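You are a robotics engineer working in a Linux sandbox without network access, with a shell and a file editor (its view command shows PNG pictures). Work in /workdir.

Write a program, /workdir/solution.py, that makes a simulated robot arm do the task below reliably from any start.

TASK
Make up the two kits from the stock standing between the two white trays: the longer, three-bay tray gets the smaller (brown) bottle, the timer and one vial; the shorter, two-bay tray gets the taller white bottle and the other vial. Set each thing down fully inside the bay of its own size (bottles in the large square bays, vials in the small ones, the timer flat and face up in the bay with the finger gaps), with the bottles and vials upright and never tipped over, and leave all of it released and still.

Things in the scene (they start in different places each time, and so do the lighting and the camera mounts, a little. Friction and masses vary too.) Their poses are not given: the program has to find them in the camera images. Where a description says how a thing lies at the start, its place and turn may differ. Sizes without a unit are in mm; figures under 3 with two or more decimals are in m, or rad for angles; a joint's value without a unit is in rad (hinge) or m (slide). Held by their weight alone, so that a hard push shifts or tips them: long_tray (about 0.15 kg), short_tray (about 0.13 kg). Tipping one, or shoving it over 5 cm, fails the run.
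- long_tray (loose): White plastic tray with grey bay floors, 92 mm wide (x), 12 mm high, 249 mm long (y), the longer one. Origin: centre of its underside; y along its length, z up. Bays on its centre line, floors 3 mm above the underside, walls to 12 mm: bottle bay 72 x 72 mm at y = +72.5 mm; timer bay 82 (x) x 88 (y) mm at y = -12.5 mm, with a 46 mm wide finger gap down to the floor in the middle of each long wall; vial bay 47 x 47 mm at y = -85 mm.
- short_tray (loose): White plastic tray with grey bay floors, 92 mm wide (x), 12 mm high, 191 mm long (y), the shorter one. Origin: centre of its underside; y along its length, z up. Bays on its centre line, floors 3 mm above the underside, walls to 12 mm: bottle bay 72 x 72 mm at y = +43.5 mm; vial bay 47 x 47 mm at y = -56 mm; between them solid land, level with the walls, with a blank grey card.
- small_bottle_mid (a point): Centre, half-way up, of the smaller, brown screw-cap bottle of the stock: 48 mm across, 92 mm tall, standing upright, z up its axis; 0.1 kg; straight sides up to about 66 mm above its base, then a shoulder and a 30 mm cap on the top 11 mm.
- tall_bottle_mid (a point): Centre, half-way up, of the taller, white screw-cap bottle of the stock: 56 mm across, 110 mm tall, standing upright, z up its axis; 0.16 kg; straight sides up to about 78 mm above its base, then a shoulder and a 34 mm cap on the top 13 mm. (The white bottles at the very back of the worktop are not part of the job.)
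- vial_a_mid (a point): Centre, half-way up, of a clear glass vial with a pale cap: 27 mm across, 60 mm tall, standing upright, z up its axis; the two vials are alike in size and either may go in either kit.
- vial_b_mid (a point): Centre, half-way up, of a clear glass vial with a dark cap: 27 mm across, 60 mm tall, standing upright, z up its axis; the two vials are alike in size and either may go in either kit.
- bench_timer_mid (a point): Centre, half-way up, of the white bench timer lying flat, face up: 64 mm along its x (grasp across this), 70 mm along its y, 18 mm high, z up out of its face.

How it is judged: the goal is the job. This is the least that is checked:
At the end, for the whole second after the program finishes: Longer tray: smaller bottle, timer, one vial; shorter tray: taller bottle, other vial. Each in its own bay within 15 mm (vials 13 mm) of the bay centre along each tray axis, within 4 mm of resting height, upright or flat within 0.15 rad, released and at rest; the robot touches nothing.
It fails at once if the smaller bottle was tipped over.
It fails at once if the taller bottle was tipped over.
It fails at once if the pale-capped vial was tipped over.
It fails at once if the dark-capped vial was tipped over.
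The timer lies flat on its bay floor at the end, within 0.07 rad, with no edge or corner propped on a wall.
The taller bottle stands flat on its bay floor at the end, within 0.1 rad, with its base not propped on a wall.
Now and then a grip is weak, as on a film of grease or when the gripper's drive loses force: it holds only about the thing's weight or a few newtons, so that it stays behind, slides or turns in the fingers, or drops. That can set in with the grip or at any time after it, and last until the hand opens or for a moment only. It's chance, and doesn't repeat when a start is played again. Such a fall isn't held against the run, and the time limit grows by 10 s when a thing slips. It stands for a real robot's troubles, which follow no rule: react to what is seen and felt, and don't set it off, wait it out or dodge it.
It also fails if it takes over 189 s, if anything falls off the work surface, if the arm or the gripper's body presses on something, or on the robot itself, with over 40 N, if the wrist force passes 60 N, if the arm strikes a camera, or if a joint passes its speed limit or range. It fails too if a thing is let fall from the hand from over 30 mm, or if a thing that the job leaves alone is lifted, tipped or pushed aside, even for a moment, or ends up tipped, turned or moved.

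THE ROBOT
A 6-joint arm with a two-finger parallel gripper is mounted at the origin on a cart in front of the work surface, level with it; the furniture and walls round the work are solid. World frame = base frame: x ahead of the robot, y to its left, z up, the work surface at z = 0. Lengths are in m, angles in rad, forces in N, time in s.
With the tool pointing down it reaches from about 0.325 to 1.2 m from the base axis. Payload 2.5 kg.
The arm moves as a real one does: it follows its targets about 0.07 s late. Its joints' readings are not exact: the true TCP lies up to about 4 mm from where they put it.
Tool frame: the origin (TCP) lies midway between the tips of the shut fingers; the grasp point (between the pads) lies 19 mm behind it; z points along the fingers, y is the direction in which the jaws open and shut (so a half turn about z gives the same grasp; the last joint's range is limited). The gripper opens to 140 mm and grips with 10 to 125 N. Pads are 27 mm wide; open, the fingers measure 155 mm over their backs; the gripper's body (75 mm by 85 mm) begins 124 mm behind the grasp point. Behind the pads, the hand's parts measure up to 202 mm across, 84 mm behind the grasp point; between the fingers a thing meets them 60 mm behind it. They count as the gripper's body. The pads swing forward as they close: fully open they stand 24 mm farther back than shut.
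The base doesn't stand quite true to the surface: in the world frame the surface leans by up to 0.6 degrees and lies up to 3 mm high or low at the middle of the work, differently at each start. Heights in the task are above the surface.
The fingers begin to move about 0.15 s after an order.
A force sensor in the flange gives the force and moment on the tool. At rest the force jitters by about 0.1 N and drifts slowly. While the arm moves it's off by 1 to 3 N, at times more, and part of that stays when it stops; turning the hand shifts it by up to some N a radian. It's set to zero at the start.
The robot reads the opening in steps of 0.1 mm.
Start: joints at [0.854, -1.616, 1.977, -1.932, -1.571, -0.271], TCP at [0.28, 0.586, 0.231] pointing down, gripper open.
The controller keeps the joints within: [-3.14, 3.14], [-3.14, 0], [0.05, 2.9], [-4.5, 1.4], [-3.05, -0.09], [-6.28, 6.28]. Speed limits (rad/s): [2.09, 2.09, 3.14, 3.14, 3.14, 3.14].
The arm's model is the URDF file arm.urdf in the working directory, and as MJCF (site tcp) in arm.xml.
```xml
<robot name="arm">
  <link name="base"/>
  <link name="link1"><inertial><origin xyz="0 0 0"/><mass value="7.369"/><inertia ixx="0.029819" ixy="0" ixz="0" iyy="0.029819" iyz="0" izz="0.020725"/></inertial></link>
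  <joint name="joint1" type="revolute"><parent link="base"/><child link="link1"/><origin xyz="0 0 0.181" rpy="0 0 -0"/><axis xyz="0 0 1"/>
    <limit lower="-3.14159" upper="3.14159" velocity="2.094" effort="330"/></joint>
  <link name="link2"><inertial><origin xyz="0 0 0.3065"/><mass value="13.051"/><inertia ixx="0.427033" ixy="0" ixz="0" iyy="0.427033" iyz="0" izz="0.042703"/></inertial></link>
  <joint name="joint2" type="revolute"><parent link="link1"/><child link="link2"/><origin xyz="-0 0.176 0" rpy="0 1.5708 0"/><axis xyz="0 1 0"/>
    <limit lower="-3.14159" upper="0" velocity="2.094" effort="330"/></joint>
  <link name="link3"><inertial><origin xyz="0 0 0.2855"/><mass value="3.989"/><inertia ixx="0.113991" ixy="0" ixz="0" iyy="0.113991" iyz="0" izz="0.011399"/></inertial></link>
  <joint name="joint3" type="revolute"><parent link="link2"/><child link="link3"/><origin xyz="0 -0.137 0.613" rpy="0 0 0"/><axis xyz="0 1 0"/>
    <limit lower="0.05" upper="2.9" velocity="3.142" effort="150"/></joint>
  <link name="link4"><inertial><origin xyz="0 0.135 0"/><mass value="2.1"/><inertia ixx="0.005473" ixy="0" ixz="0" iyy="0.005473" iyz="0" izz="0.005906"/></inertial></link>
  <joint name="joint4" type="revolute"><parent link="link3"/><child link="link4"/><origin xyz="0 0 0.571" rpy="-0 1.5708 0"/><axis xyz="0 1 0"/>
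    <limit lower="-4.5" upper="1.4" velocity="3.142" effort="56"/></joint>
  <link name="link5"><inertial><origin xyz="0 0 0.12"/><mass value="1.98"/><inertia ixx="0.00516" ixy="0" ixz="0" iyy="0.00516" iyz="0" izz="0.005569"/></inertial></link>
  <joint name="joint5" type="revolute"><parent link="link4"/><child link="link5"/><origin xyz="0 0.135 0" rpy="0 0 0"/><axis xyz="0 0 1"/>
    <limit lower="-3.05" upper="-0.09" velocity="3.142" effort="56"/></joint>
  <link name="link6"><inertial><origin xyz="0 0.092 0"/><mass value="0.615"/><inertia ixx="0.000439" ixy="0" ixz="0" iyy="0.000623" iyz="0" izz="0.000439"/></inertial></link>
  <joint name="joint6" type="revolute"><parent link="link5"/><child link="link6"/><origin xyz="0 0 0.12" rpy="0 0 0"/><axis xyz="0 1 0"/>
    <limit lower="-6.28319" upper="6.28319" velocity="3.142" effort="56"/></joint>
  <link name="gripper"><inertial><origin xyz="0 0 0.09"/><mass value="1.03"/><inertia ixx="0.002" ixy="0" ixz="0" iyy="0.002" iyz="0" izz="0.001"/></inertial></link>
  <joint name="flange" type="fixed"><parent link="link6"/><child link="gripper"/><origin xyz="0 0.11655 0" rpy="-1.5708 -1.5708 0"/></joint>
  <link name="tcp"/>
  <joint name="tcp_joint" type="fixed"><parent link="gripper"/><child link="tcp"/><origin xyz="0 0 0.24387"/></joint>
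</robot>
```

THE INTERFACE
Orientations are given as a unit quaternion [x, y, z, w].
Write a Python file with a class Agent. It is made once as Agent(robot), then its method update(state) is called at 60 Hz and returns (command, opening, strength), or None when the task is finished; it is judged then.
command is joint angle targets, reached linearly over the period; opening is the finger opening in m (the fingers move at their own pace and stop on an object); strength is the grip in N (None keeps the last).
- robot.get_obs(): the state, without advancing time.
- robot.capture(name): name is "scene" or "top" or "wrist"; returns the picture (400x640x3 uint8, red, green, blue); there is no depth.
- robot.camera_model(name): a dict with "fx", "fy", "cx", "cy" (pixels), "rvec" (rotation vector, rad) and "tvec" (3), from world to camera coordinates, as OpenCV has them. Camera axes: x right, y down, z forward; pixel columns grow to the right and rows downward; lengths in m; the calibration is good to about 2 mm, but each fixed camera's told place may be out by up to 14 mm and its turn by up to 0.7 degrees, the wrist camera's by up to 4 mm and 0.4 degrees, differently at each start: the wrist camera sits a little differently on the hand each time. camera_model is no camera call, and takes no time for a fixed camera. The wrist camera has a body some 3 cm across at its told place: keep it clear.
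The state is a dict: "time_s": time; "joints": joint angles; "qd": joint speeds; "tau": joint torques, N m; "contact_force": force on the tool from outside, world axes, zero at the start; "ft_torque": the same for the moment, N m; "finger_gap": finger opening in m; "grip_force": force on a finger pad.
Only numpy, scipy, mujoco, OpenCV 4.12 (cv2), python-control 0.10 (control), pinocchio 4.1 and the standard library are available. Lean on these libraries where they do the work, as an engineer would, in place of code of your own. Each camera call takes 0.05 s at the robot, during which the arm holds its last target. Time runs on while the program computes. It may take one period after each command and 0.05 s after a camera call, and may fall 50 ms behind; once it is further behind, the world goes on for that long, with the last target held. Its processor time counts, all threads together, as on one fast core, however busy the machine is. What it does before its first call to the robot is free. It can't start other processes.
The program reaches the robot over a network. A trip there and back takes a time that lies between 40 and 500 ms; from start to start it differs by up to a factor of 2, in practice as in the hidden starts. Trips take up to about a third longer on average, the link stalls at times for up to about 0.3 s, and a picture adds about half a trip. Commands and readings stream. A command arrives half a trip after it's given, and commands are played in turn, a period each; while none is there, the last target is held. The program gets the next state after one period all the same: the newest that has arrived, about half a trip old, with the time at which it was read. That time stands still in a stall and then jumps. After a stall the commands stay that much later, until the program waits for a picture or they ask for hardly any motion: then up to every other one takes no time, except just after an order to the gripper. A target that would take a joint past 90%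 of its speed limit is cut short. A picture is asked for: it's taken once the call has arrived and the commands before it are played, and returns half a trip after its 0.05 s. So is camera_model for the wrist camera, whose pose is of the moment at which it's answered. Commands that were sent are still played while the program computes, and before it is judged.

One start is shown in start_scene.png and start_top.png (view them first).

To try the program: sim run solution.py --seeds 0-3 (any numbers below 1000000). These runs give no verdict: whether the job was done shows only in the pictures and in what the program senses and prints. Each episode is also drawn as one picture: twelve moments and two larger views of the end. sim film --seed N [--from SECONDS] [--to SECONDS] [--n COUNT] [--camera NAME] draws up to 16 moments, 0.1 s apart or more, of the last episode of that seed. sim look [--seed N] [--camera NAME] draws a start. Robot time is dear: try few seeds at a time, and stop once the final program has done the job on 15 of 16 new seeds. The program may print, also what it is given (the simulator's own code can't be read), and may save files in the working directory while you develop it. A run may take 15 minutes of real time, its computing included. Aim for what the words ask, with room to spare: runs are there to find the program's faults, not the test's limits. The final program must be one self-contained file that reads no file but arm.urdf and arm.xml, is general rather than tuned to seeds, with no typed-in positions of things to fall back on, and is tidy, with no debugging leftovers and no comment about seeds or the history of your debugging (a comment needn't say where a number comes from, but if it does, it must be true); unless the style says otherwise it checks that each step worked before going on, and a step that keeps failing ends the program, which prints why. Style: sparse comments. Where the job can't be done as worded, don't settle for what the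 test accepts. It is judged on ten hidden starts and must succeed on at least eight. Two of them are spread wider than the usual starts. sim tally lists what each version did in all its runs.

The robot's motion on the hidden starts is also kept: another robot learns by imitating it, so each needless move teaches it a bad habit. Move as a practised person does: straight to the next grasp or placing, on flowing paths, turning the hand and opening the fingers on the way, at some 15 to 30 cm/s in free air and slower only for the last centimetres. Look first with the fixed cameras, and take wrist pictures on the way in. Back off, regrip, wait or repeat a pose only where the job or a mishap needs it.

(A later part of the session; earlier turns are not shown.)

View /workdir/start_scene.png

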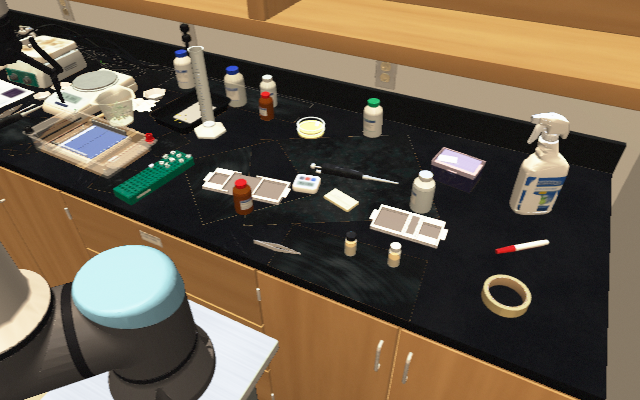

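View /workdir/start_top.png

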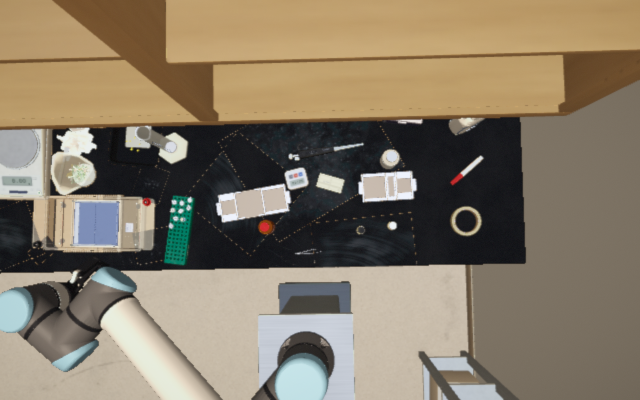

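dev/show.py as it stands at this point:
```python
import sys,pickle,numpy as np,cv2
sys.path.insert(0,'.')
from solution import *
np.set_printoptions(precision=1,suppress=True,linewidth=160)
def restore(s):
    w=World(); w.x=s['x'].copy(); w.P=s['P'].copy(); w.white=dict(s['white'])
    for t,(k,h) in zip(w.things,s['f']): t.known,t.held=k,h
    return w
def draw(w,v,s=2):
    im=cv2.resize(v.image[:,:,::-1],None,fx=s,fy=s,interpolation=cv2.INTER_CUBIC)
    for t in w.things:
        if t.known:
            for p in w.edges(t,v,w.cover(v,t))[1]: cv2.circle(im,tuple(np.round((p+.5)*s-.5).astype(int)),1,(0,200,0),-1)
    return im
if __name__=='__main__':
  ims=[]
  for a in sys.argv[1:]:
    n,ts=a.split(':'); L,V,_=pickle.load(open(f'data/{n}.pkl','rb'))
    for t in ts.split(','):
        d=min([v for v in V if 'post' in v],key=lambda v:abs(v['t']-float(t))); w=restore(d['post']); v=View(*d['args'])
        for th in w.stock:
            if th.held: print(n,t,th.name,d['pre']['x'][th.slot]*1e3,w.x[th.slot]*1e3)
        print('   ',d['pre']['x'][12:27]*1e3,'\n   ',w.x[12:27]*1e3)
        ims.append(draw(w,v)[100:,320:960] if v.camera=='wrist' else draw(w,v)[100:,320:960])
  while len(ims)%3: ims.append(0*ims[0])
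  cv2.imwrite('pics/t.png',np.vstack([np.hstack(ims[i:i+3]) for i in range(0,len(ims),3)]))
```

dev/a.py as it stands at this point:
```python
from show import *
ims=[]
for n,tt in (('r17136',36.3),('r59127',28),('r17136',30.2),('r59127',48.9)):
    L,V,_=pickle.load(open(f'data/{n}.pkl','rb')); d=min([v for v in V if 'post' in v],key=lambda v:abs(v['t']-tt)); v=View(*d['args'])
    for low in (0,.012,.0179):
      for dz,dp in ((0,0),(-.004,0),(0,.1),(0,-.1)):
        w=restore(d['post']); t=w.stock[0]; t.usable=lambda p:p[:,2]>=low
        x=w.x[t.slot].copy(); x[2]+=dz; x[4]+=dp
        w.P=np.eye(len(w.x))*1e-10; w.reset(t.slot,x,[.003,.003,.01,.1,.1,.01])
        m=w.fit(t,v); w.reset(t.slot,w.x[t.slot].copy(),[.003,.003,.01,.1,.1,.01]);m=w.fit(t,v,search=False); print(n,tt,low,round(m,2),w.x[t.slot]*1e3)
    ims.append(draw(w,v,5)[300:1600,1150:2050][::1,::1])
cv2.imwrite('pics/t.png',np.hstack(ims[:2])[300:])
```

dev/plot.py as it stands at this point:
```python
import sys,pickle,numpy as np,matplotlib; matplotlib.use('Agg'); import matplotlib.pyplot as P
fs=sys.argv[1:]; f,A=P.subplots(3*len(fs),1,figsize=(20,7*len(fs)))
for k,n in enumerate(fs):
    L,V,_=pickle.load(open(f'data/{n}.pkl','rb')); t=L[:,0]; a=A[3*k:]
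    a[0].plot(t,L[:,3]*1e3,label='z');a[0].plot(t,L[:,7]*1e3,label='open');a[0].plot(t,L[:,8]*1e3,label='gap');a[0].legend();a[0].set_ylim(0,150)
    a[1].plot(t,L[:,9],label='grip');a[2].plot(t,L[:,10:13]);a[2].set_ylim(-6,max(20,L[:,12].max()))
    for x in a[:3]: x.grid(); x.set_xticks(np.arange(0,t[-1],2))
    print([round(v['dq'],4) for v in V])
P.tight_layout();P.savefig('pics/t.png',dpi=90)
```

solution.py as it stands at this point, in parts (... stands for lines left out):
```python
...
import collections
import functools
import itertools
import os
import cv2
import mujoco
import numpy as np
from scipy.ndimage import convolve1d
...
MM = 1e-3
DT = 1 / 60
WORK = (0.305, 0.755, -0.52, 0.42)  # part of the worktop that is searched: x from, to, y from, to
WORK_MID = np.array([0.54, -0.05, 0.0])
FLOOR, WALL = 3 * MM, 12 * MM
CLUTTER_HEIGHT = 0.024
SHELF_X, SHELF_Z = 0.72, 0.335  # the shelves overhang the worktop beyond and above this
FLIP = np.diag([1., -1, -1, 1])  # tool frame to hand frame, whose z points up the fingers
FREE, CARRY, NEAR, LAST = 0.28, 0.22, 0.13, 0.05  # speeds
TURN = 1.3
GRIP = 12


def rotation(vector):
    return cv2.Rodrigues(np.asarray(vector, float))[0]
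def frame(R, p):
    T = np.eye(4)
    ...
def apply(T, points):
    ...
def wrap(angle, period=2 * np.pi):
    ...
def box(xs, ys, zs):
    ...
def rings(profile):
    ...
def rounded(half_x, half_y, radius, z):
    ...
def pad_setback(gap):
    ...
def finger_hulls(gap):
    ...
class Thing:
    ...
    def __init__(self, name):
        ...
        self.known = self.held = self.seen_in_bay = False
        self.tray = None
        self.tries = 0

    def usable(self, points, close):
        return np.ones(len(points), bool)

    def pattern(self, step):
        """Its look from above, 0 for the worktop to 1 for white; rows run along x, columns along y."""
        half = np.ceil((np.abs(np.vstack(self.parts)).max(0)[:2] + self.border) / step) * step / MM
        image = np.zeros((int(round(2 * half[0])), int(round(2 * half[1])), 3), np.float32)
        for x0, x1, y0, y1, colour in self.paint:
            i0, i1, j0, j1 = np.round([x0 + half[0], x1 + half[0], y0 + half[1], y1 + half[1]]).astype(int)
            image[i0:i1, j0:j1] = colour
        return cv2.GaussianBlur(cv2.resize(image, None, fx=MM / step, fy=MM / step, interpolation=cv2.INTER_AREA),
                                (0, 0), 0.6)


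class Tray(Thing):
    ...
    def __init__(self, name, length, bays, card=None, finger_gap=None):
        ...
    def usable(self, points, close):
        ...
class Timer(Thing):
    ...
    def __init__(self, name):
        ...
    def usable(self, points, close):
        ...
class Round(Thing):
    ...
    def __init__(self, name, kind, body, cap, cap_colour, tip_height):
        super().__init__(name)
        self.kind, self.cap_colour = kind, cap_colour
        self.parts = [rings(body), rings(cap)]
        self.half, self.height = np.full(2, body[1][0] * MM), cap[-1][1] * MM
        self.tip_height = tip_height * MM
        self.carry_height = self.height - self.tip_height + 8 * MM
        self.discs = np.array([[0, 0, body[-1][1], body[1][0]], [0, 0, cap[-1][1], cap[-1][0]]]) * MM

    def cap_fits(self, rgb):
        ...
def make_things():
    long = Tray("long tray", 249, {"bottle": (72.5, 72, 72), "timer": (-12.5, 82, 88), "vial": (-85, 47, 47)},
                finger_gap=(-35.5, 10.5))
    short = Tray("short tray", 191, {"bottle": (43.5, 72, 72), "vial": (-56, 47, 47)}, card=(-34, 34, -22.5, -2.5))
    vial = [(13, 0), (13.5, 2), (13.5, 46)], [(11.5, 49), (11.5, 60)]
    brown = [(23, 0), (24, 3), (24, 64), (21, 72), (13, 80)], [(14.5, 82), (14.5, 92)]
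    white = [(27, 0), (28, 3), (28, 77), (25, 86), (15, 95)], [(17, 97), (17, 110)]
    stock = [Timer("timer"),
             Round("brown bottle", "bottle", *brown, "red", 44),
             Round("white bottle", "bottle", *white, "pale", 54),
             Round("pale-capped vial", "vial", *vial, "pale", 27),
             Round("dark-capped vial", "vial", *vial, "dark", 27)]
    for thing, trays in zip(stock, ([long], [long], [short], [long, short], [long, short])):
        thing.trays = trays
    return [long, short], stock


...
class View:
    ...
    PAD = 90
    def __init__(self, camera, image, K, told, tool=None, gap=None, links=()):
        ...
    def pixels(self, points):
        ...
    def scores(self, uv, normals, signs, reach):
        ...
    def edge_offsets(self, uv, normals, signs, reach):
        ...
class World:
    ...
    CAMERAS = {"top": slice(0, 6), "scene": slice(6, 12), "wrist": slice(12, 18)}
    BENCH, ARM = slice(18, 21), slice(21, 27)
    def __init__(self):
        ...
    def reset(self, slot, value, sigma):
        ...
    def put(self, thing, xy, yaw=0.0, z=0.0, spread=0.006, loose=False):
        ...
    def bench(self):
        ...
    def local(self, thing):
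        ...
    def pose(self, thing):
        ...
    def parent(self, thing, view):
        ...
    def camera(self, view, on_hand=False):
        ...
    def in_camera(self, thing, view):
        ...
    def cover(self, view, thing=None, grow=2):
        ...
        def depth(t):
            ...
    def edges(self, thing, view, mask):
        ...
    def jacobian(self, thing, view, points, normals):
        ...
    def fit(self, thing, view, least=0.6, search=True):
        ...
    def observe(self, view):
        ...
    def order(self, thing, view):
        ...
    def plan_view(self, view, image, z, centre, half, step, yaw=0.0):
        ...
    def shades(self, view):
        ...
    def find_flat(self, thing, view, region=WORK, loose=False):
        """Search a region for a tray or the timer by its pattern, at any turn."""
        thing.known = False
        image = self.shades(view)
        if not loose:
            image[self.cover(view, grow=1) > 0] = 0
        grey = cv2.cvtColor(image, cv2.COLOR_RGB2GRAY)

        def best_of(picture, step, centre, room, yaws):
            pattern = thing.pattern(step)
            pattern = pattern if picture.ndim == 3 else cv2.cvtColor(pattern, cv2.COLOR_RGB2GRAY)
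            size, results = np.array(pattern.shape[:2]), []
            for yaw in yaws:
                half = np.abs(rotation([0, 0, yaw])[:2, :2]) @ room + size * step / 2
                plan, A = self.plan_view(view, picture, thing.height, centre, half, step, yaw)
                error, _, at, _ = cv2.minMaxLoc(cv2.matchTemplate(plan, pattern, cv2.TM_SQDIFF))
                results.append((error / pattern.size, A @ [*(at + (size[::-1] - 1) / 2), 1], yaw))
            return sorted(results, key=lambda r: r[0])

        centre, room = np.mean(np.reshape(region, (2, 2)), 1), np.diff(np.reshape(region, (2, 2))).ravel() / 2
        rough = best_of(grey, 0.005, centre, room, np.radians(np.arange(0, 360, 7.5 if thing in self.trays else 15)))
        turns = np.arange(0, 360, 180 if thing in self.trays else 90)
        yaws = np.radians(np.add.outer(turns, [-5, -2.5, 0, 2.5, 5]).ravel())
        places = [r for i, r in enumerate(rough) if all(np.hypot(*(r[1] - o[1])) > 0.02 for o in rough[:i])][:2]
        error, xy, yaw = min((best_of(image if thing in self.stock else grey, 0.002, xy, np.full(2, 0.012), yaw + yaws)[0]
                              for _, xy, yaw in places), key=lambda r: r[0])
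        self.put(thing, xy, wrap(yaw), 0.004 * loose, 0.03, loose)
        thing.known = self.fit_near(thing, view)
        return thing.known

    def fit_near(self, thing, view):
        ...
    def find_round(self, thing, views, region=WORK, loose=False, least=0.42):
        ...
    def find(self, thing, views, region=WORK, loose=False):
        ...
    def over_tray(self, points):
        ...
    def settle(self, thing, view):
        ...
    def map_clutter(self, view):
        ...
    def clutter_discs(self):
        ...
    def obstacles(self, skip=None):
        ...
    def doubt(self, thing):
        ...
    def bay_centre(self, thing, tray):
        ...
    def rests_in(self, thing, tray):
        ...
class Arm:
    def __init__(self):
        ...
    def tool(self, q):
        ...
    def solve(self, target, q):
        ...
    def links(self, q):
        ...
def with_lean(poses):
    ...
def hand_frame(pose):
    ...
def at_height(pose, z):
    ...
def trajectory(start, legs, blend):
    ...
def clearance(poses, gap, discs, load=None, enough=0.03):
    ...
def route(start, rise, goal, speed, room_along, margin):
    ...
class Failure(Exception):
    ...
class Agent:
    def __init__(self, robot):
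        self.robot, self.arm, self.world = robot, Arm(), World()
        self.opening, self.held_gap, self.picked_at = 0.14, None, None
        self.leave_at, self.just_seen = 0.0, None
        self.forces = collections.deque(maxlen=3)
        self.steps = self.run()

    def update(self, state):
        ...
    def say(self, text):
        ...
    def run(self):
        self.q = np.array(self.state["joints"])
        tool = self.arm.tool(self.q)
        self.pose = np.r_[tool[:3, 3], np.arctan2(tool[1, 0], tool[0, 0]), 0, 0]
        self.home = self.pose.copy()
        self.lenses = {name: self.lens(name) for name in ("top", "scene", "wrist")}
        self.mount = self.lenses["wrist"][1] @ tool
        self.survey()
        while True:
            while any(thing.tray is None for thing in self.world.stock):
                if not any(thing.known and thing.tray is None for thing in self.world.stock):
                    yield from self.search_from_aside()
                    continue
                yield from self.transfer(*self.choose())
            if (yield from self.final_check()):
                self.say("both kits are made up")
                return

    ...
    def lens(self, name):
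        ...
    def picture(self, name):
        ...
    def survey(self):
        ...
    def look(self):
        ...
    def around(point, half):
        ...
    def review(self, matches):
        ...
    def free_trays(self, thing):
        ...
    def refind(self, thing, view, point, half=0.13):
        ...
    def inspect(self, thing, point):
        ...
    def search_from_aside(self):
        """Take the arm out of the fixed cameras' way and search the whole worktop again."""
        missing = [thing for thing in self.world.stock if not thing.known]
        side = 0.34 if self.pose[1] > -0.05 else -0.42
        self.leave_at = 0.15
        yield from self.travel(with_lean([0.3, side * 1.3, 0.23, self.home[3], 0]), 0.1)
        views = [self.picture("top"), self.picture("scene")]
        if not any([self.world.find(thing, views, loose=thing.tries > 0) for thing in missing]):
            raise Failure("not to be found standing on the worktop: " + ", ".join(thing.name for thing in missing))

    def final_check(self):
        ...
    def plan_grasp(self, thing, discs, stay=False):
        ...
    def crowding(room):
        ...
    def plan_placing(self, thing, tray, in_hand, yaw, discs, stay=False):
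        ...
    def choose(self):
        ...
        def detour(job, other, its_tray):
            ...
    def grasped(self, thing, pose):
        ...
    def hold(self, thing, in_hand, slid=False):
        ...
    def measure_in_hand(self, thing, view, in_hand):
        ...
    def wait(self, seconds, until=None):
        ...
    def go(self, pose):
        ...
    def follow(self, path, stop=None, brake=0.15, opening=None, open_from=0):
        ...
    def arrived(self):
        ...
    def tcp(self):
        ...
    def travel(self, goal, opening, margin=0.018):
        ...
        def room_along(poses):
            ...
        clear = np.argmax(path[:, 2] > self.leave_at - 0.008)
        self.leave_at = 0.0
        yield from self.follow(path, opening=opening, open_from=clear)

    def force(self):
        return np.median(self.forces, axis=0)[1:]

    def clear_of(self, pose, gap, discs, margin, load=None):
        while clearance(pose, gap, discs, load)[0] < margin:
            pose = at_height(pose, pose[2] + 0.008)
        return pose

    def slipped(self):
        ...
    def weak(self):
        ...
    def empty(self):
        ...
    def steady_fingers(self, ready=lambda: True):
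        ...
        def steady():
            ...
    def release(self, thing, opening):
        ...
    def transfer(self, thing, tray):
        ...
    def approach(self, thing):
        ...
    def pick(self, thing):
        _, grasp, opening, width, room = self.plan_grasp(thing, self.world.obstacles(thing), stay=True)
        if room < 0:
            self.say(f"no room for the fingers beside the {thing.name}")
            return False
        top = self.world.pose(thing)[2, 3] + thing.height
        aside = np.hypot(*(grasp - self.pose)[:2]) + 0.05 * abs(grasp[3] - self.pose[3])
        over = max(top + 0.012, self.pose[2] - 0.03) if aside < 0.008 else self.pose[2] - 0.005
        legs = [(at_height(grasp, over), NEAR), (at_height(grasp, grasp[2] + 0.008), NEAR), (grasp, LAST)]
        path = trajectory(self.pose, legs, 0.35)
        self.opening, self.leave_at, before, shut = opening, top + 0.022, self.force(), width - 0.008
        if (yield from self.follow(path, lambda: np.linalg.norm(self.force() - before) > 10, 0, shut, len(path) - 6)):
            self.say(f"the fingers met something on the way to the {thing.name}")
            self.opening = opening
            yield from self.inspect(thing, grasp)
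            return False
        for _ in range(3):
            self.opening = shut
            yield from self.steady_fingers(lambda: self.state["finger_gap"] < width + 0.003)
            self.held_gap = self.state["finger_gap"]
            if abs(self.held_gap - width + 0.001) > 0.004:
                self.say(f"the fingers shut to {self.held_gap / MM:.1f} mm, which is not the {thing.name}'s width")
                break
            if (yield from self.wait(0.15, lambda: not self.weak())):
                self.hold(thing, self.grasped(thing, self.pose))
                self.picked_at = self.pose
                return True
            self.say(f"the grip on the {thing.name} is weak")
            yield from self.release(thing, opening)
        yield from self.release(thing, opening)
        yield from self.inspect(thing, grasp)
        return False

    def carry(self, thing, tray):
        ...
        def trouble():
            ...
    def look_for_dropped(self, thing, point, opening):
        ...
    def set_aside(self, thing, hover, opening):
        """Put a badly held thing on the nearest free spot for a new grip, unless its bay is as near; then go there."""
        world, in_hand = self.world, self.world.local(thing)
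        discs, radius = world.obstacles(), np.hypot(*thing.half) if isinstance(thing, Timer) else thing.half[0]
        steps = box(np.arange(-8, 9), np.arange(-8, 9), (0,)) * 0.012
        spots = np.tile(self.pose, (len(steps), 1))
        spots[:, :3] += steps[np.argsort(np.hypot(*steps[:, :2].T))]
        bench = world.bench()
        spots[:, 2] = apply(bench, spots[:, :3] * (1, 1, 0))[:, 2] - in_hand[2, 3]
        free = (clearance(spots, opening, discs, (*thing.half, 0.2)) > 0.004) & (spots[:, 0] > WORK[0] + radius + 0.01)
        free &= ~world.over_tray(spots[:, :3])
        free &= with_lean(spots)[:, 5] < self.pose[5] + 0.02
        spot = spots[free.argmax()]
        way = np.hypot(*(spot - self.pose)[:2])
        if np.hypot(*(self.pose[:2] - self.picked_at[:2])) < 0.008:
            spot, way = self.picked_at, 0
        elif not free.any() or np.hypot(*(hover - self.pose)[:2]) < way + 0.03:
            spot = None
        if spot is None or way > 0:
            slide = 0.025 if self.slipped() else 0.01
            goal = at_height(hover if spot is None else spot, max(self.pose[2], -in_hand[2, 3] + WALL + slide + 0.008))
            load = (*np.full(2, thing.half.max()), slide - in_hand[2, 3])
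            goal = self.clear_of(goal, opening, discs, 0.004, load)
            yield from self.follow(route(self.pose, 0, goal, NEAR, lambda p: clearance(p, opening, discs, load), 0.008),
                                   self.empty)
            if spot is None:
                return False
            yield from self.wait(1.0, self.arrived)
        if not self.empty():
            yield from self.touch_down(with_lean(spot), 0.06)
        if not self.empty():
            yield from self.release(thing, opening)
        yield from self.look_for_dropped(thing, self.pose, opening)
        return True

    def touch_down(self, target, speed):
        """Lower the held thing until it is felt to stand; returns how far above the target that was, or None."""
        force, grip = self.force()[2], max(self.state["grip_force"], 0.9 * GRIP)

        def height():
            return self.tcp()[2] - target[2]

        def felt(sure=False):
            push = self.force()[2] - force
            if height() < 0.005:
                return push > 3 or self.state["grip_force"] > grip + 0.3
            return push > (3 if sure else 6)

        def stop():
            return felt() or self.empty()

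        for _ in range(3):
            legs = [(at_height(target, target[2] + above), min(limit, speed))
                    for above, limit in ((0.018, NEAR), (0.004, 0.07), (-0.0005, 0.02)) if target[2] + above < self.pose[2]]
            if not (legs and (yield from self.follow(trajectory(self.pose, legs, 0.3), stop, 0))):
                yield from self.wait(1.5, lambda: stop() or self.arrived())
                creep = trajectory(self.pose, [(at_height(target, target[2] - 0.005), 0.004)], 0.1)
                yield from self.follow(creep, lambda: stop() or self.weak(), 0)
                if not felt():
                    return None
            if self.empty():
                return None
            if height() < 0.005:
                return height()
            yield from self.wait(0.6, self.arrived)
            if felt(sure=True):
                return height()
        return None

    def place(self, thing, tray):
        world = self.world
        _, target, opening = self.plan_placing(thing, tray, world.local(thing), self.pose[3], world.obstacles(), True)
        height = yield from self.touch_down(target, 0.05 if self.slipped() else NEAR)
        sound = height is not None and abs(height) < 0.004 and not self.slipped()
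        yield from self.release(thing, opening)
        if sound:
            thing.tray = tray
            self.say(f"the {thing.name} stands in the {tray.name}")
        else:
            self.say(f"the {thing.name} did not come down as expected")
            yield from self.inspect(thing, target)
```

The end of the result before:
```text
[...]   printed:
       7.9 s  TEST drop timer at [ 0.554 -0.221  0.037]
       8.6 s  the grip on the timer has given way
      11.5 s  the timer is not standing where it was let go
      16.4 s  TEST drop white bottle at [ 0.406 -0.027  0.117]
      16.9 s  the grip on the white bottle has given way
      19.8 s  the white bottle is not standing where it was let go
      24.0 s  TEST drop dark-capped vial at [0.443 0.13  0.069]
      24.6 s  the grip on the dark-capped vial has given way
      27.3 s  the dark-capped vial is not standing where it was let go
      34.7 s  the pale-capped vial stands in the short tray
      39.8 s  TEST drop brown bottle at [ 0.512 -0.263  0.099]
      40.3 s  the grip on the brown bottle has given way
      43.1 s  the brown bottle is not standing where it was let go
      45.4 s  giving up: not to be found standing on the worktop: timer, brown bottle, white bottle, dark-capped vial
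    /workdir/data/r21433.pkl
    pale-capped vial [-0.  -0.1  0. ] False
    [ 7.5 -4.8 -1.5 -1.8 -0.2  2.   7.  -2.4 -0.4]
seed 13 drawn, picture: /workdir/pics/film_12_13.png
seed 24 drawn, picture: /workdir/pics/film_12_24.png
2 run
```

```bash
cd /workdir; cat > dev/raw.py <<'E'
import sys,pickle,numpy as np,cv2
ims=[]
for a in sys.argv[1:]:
    n,ts=a.split(':'); L,V,_=pickle.load(open(f'data/{n}.pkl','rb'))
    for t in ts.split(','):
        d=min(V,key=lambda v:abs(v['t']-float(t))); im=d['args'][1][:,:,::-1].copy(); cv2.putText(im,f"{n} {d['t']:.1f}",(3,15),0,.5,(0,255,0)); ims.append(im)
while len(ims)%3: ims.append(0*ims[0])
cv2.imwrite('pics/t.png',np.vstack([np.hstack(ims[i:i+3]) for i in range(0,len(ims),3)]))
E
python dev/plot.py r58163 r21433 >/dev/null; cp pics/t.png pics/t2.png; python dev/raw.py r58163:15.5,24,31.8,39,47.9,47.5 r21433:10,18.3,26,41.7,45.4,45.0
```

View /workdir/pics/t.png

View /workdir/pics/t2.png

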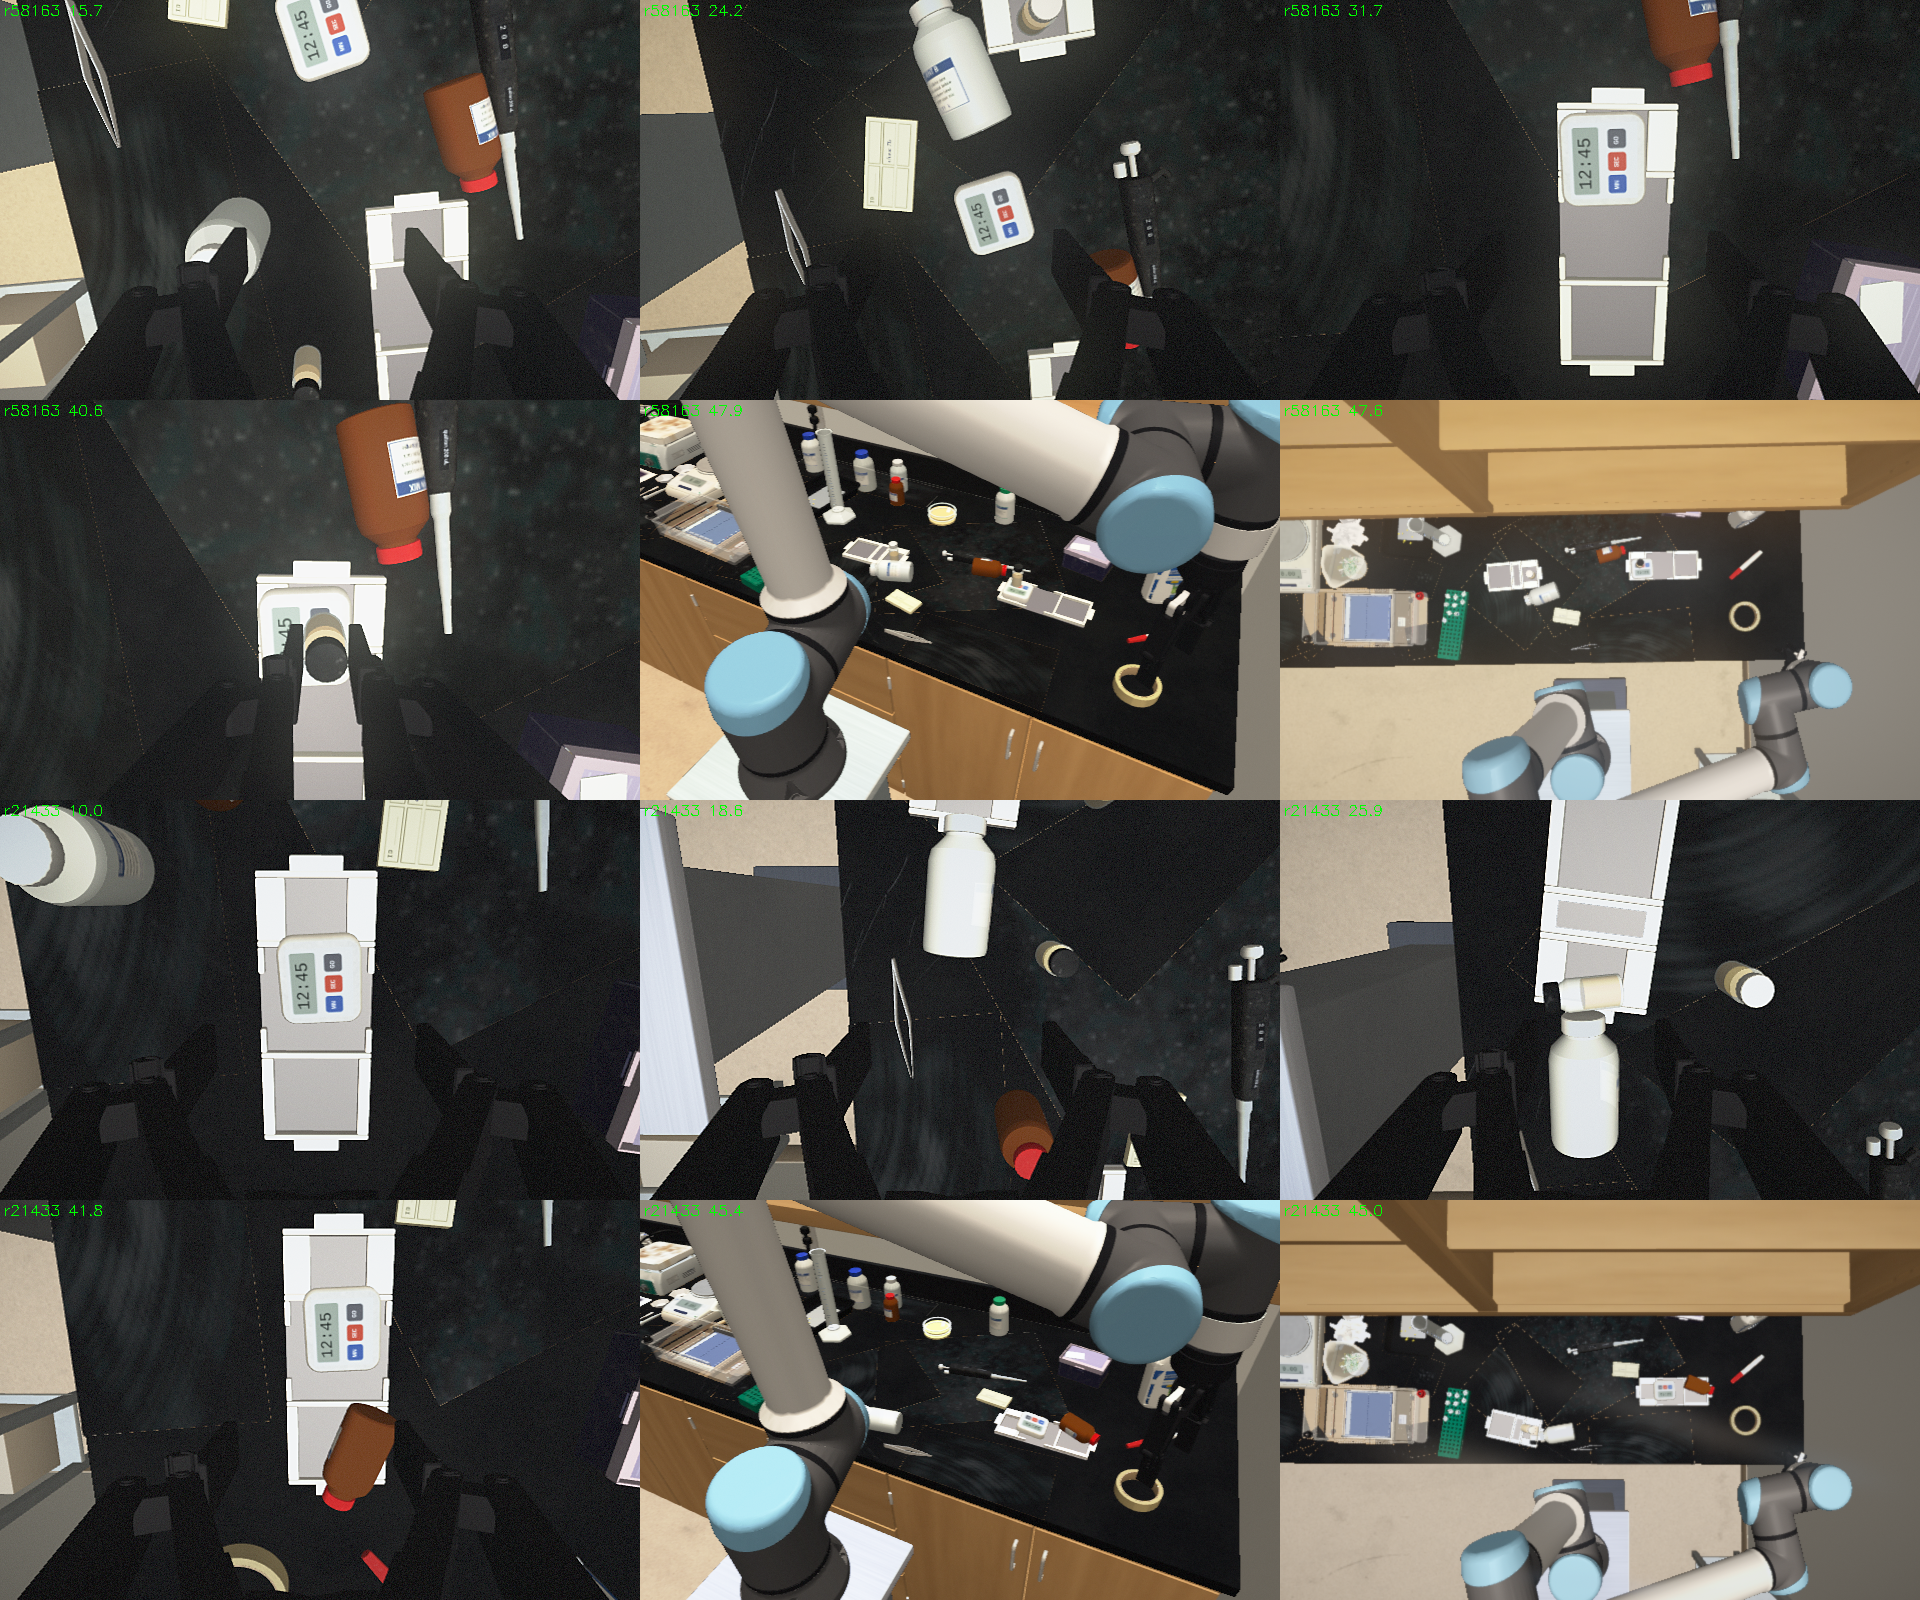

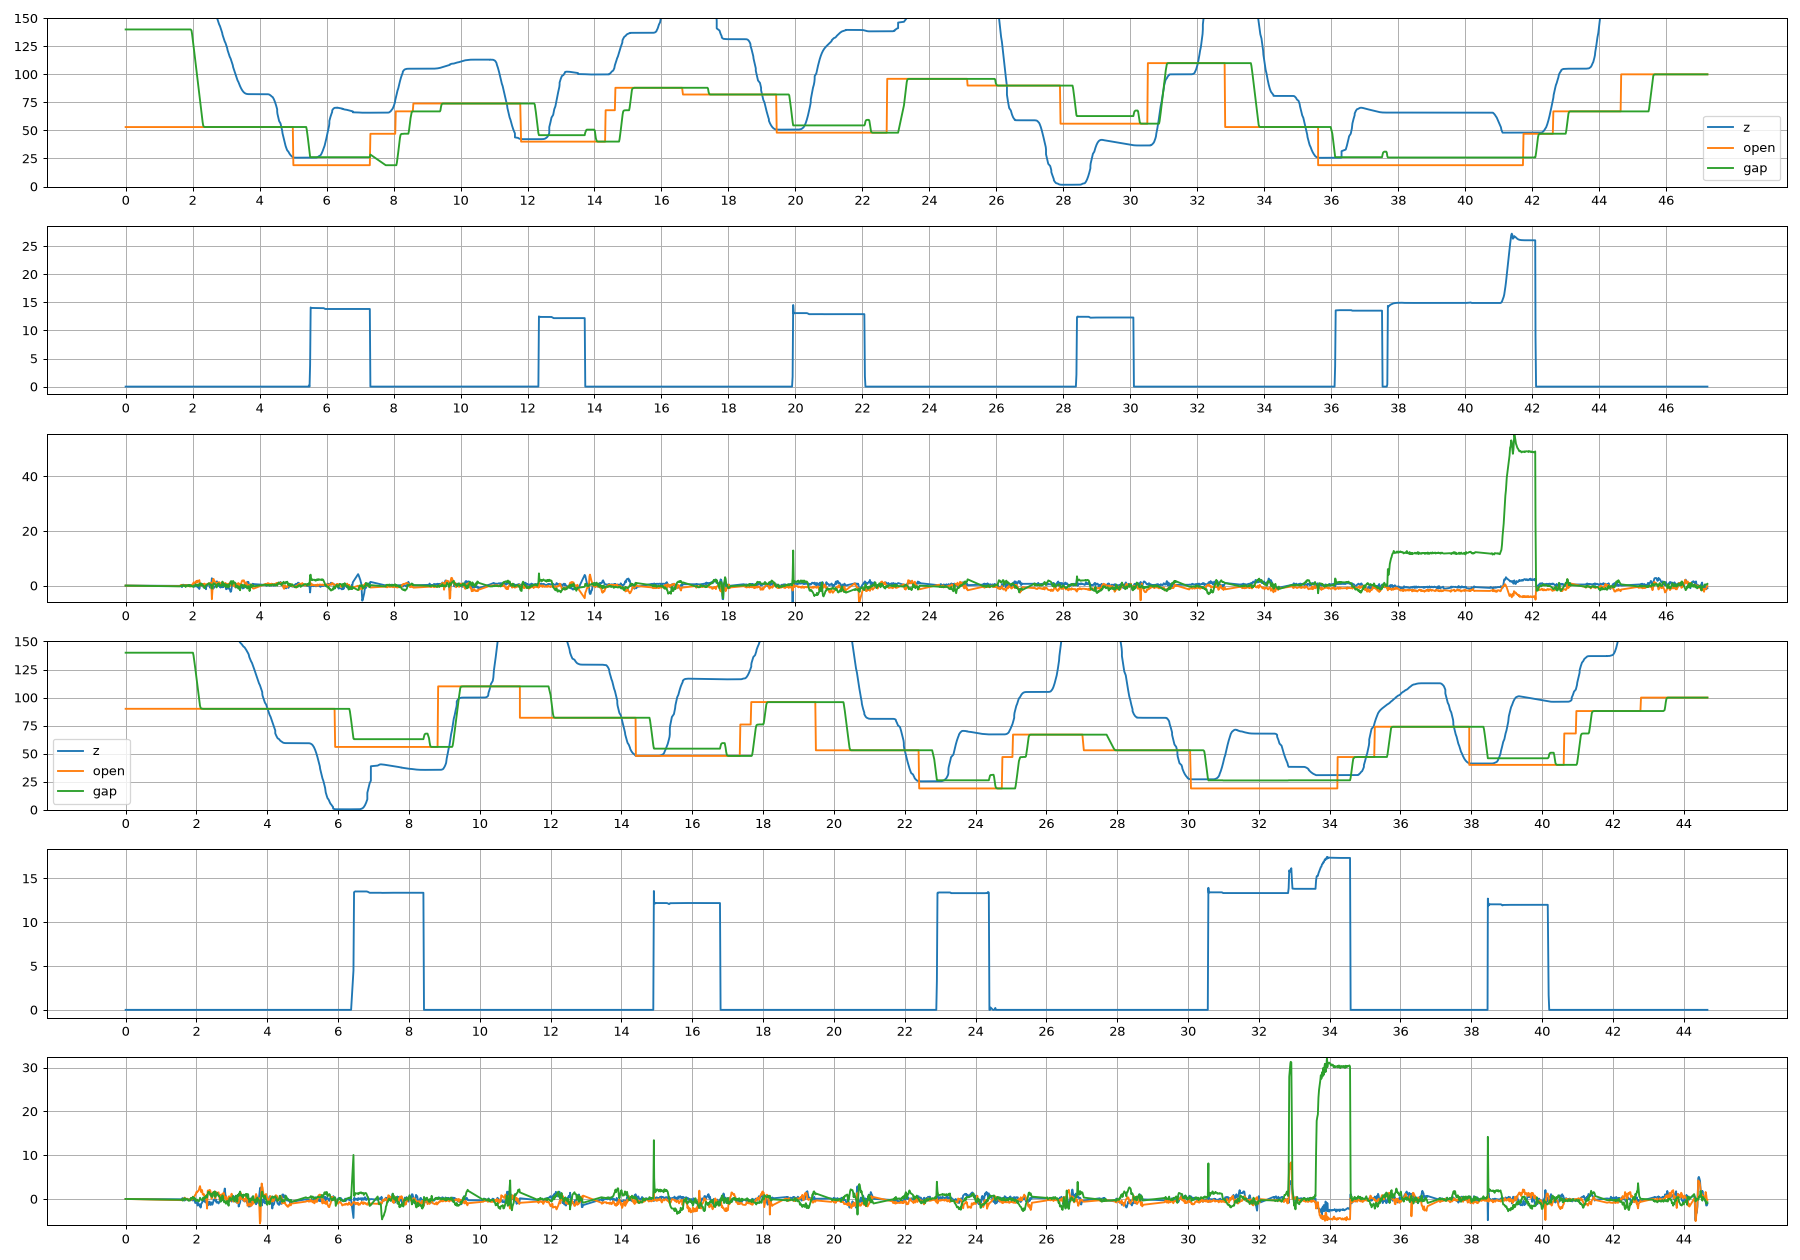

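```bash
cd /workdir; sim film --seed 24 --from 16.5 --to 17.6 --n 12 --camera wrist;  sim film --seed 13 --from 13.5 --to 14.6 --n 12 --camera scene; sim tally
```

```text
picture: /workdir/pics/part_1_24.png
picture: /workdir/pics/part_2_13.png
version 1, dev/probe.py: 2 runs, on seeds 0-1; peak wrist force 0 N, highest fall 0 mm, largest shift of a thing to be left alone 0 mm
version 2, dev/survey.py: 2 runs, on seeds 22-23; peak wrist force 4 N, highest fall 0 mm, largest shift of a thing to be left alone 0 mm
version 3, dev/log.py: 6 runs, on seeds 10-11,22-23,25,29; peak wrist force 49 N, highest fall 0 mm, largest shift of a thing to be left alone 0 mm
version 4, dev/drop.py: 2 runs, on seeds 13,24; peak wrist force 53 N, highest fall 45 mm, largest shift of a thing to be left alone 3 mm
The program as it stands hasn't run.
```

View /workdir/pics/part_1_24.png

View /workdir/pics/part_2_13.png

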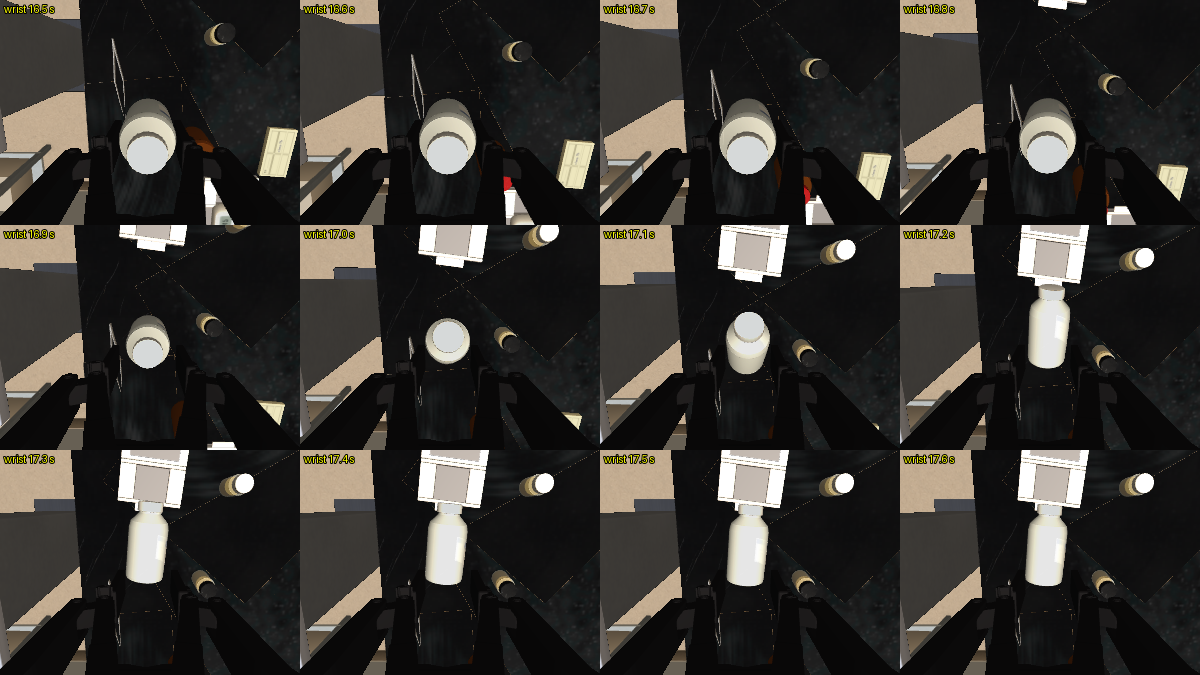

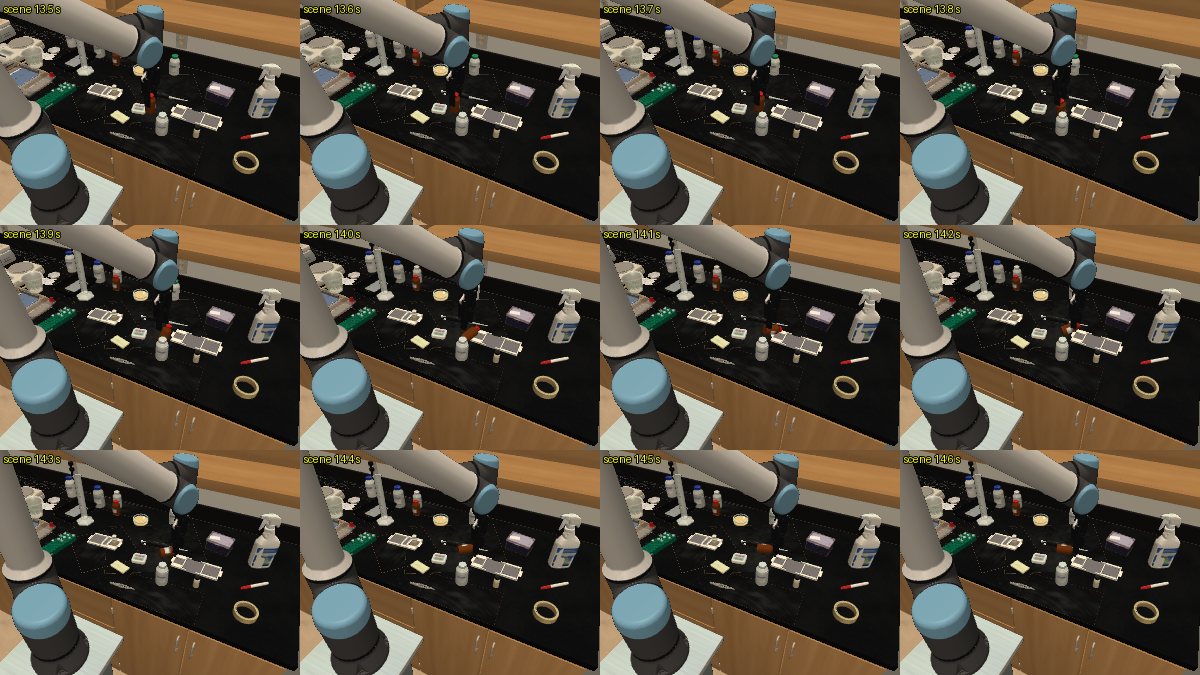

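```bash
cd /workdir; cat > dev/mini.py <<'E'
import mujoco,numpy as np
def test(r,h,m,v,H,solref,cone,dt):
    M=mujoco.MjModel.from_xml_string(f'''<mujoco><option timestep="{dt}" cone="{cone}" impratio="10"><flag multiccd="enable"/></option><default><geom solref="{solref}" friction="0.8" solimp="0.95 0.99 0.001"/></default><worldbody><geom type="box" size="1 1 .02" pos="0 0 -.02"/>
    <body pos="0 0 {H+h/2}"><freejoint/><geom type="cylinder" size="{r} {h/2}" mass="{m}"/></body></worldbody></mujoco>''')
    n=0; rng=np.random.default_rng(0)
    for k in range(12):
        d=mujoco.MjData(M); a=rng.uniform(0,6.3); d.qvel[:2]=v*np.cos(a),v*np.sin(a); d.qvel[3:5]=rng.normal(0,.15,2); d.qpos[2]+=rng.uniform(-.002,.002)
        mujoco.mj_step(M,d,int(1/dt)); n+=d.xmat[1][8]<.8
    return n
for solref,cone,dt in (("0.004 1","elliptic",.002),("0.01 1","elliptic",.002),("0.02 1","pyramidal",.002)):
  print(solref,cone)
  for name,r,h,m in (('white',.028,.11,.16),('vial',.0135,.06,.03)):
    for H in (.015,.025,.04,.07): print(' ',name,H,[test(r,h,m,v,H,solref,cone,dt) for v in (0,.1,.15,.18,.22,.28)])
E
python dev/mini.py
```

```text
0.004 1 elliptic
  white 0.015 [np.int64(0), np.int64(0), np.int64(0), np.int64(0), np.int64(0), np.int64(3)]
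  white 0.025 [np.int64(0), np.int64(0), np.int64(0), np.int64(2), np.int64(3), np.int64(4)]
  white 0.04 [np.int64(2), np.int64(2), np.int64(6), np.int64(8), np.int64(8), np.int64(8)]
  white 0.07 [np.int64(7), np.int64(9), np.int64(9), np.int64(9), np.int64(9), np.int64(9)]
  vial 0.015 [np.int64(0), np.int64(1), np.int64(6), np.int64(7), np.int64(8), np.int64(8)]
  vial 0.025 [np.int64(4), np.int64(8), np.int64(8), np.int64(8), np.int64(8), np.int64(8)]
  vial 0.04 [np.int64(12), np.int64(12), np.int64(11), np.int64(11), np.int64(11), np.int64(11)]
  vial 0.07 [np.int64(12), np.int64(12), np.int64(12), np.int64(12), np.int64(12), np.int64(11)]
0.01 1 elliptic
  white 0.015 [np.int64(0), np.int64(0), np.int64(0), np.int64(0), np.int64(0), np.int64(0)]
  white 0.025 [np.int64(0), np.int64(0), np.int64(0), np.int64(0), np.int64(0), np.int64(0)]
  white 0.04 [np.int64(0), np.int64(0), np.int64(0), np.int64(0), np.int64(0), np.int64(0)]
  white 0.07 [np.int64(0), np.int64(0), np.int64(0), np.int64(0), np.int64(0), np.int64(1)]
  vial 0.015 [np.int64(0), np.int64(0), np.int64(0), np.int64(0), np.int64(0), np.int64(0)]
  vial 0.025 [np.int64(0), np.int64(0), np.int64(0), np.int64(0), np.int64(0), np.int64(0)]
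  vial 0.04 [np.int64(0), np.int64(0), np.int64(0), np.int64(0), np.int64(0), np.int64(0)]
  vial 0.07 [np.int64(0), np.int64(0), np.int64(0), np.int64(0), np.int64(1), np.int64(1)]
0.02 1 pyramidal
  white 0.015 [np.int64(0), np.int64(0), np.int64(0), np.int64(0), np.int64(0), np.int64(0)]
  white 0.025 [np.int64(0), np.int64(0), np.int64(0), np.int64(0), np.int64(0), np.int64(0)]
  white 0.04 [np.int64(0), np.int64(0), np.int64(0), np.int64(0), np.int64(0), np.int64(0)]
  white 0.07 [np.int64(0), np.int64(0), np.int64(0), np.int64(0), np.int64(0), np.int64(0)]
  vial 0.015 [np.int64(0), np.int64(0), np.int64(0), np.int64(0), np.int64(0), np.int64(0)]
  vial 0.025 [np.int64(0), np.int64(0), np.int64(0), np.int64(0), np.int64(0), np.int64(0)]
  vial 0.04 [np.int64(0), np.int64(0), np.int64(0), np.int64(0), np.int64(0), np.int64(0)]
  vial 0.07 [np.int64(0), np.int64(0), np.int64(0), np.int64(0), np.int64(0), np.int64(0)]
```

```bash
cd /workdir; python - <<'E'
s=open('solution.py').read()
def rep(a,b):
    global s
    assert s.count(a)==1,(s.count(a),a); s=s.replace(a,b)
rep("GRIP = 12","GRIP = 10")
rep("0.28, 0.22, 0.13, 0.05","0.28, 0.18, 0.13, 0.05")
rep('"red", 44','"red", 49'); rep('"pale", 54','"pale", 61'); rep('"pale", 27','"pale", 30'); rep('"dark", 27','"dark", 30')
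rep("self.tip_height + 8 * MM","self.tip_height + 4 * MM")
rep('''    def pattern(self, step):
        """Its look from above, 0 for the worktop to 1 for white; rows run along x, columns along y."""
        half = np.ceil((np.abs(np.vstack(self.parts)).max(0)[:2] + self.border) / step) * step / MM
''','''    def pattern(self, step, border):
        """Its look from above, 0 for the worktop to 1 for white; rows run along x, columns along y."""
        half = np.ceil((np.abs(np.vstack(self.parts)).max(0)[:2] + border) / step) * step / MM
''')
rep("np.round([x0 + half[0], x1 + half[0], y0 + half[1], y1 + half[1]]).astype(int)","np.round([x0, x1, y0, y1] + np.repeat(half, 2)).clip(0).astype(int)")
rep("pattern = thing.pattern(step)","pattern = thing.pattern(step, -0.007 if loose else thing.border)")
rep('''        rough = best_of(grey, 0.005, centre, room, np.radians(np.arange(0, 360, 7.5 if thing in self.trays else 15)))
''','''        yaws = np.radians(np.arange(0, 360, 7.5 if thing in self.trays else 15))
        rough = best_of(image, 0.003, centre, room, yaws) if loose else best_of(grey, 0.005, centre, room, yaws)
''')
rep('''                if not any(thing.known and thing.tray is None for thing in self.world.stock):
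                    yield from self.search_from_aside()
                    continue
                yield from self.transfer(*self.choose())
''','''                todo = [thing for thing in self.world.stock if thing.tray is None]
                if any(thing.known for thing in todo) and all(thing.known or not thing.tries for thing in todo):
                    yield from self.transfer(*self.choose())
                else:
                    yield from self.search_from_aside()
''')
rep('''        side = 0.34 if self.pose[1] > -0.05 else -0.42
        self.leave_at = 0.15
        yield from self.travel(with_lean([0.3, side * 1.3, 0.23, self.home[3], 0]), 0.1)
        views = [self.picture("top"), self.picture("scene")]
        if not any([self.world.find(thing, views, loose=thing.tries > 0) for thing in missing]):
            raise Failure("not to be found standing on the worktop: " + ", ".join(thing.name for thing in missing))
''','''        self.leave_at = 0.15
        yield from self.travel(self.home, self.opening)
        views = [self.picture("top"), self.picture("scene")]
        for thing in missing:
            if not self.world.find(thing, views, loose=thing.tries > 0):
                raise Failure(f"the {thing.name} is nowhere to be seen the right way up")
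''')
rep('''        force, grip = self.force()[2], max(''','''        force, grip = min(self.force()[2], self.unloaded[2] + 2), max(''')
rep('''self.opening, self.leave_at, before, shut = opening, top + 0.022, self.force(), width - 0.008
        if (yield from self.follow(path, lambda: np.linalg.norm(self.force() - before) > 10, 0, shut, len(path) - 6)):''',
'''self.opening, self.leave_at, self.unloaded, shut = opening, top + 0.022, self.force(), width - 0.008
        if (yield from self.follow(path, self.bumped, 0, shut, len(path) - 6)):''')
rep('''    def clear_of(''','''    def bumped(self):
        return np.linalg.norm(self.force() - self.unloaded) > 10

    def clear_of(''')
rep("self.opening, self.held_gap, self.picked_at = 0.14, None, None","self.opening, self.held_gap, self.picked_at, self.unloaded = 0.14, None, None, None")
rep("0.05 if self.slipped() else NEAR","0.03 if self.slipped() else NEAR")
rep("touch_down(with_lean(spot), 0.06)","touch_down(with_lean(spot), 0.06 if self.weak() else 0.03)")
open('solution.py','w').write(s)
E
cat > dev/a.py <<'E'
from show import *
import time
for n,tt,i,exp in (('r58163',31.7,0,1),('r58163',33.2,0,1),('r21433',10,0,1),('r21433',11.5,0,1),('r21433',41.8,0,1),('r21433',45,0,1),('r58163',15.7,1,0),('r58163',17,1,0),('r58163',24.2,2,0),('r58163',25.5,2,0),('r21433',18.6,2,0),('r21433',25.9,4,0),('r21433',27.3,4,0),('r21433',41.8,1,0),('r21433',43.1,1,0),('r29402',16.5,2,1),('r35344',13.7,3,1),('r59127',8.6,4,1),('r59127',23.1,3,1),('r29402',47.9,4,1),('r29402',47.9,1,1),('r24567',43.2,0,1)):
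    L,V,E=pickle.load(open(f'data/{n}.pkl','rb')); d=min(V,key=lambda v:abs(v['t']-tt)); v=View(*d['args'])
    w=restore(d.get('post',E)); w.map_clutter_=None
    w0=restore([x for x in V if 'post' in x][0]['post']); top=View(*V[0]['args']); w.clutter=(top,np.array([[0,0]]))
    t=w.stock[i]; t0=time.process_time()
    ok=w.find(t,[v],Agent.around(v.tool[:3,3],.15) if v.camera=='wrist' else WORK,True)
    print(n,tt,v.camera,t.name,'expect',exp,ok,w.x[t.slot]*1e3 if ok else '',[w.rests_in(t,k) for k in t.trays] if ok else '',round(time.process_time()-t0,2))
E
export OMP_NUM_THREADS=1 OPENBLAS_NUM_THREADS=1; python dev/a.py
```

```text
r58163 31.7 wrist timer expect 1 True [ 612.8 -209.8   10.2   -7.9   -8.4   41.3] [False] 0.12
r58163 33.2 wrist timer expect 1 True [ 612.2 -208.9    9.     0.9   -5.1   42.2] [False] 0.12
r21433 10 wrist timer expect 1 True [ 545.9 -271.     7.9   98.6   17.3   56.7] [False] 0.12
r21433 11.5 wrist timer expect 1 True [ 546.3 -272.3    8.1   23.3    0.2   55.2] [False] 0.12
r21433 41.8 wrist timer expect 1 True [ 547.6 -272.7    7.8   48.5    3.6   43.9] [False] 0.11
r21433 45 top timer expect 1 False   0.3
r58163 15.7 wrist brown bottle expect 0 False   0.01
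r58163 17 wrist brown bottle expect 0 False   0.01
r58163 24.2 wrist white bottle expect 0 False   0.02
r58163 25.5 wrist white bottle expect 0 False   0.02
r21433 18.6 wrist white bottle expect 0 False   0.02
r21433 25.9 wrist dark-capped vial expect 0 False   0.06
r21433 27.3 wrist dark-capped vial expect 0 False   0.04
r21433 41.8 wrist brown bottle expect 0 False   0.01
r21433 43.1 wrist brown bottle expect 0 False   0.01
r29402 16.5 wrist white bottle expect 1 True [ 473.9 -320.2    3.    -0.     0.    -0. ] [False] 0.05
r35344 13.7 wrist pale-capped vial expect 1 True [ 429.6 -349.     3.    -0.     0.    -0. ] [False, True] 0.04
r59127 8.6 wrist dark-capped vial expect 1 True [505.5  43.    3.   -0.    0.   -0. ] [False, False] 0.08
r59127 23.1 wrist pale-capped vial expect 1 True [ 601.7 -160.7    3.    -0.    -0.     0. ] [True, False] 0.04
r29402 47.9 wrist dark-capped vial expect 1 True [495.3 233.5   3.    0.    0.    0. ] [True, False] 0.07
r29402 47.9 wrist brown bottle expect 1 True [486.5  76.8   3.   -0.    0.    0. ] [True] 0.03
r24567 43.2 wrist timer expect 1 True [  499.9   224.5     3.      0.     -0.  -1668.7] [True] 0.12
```

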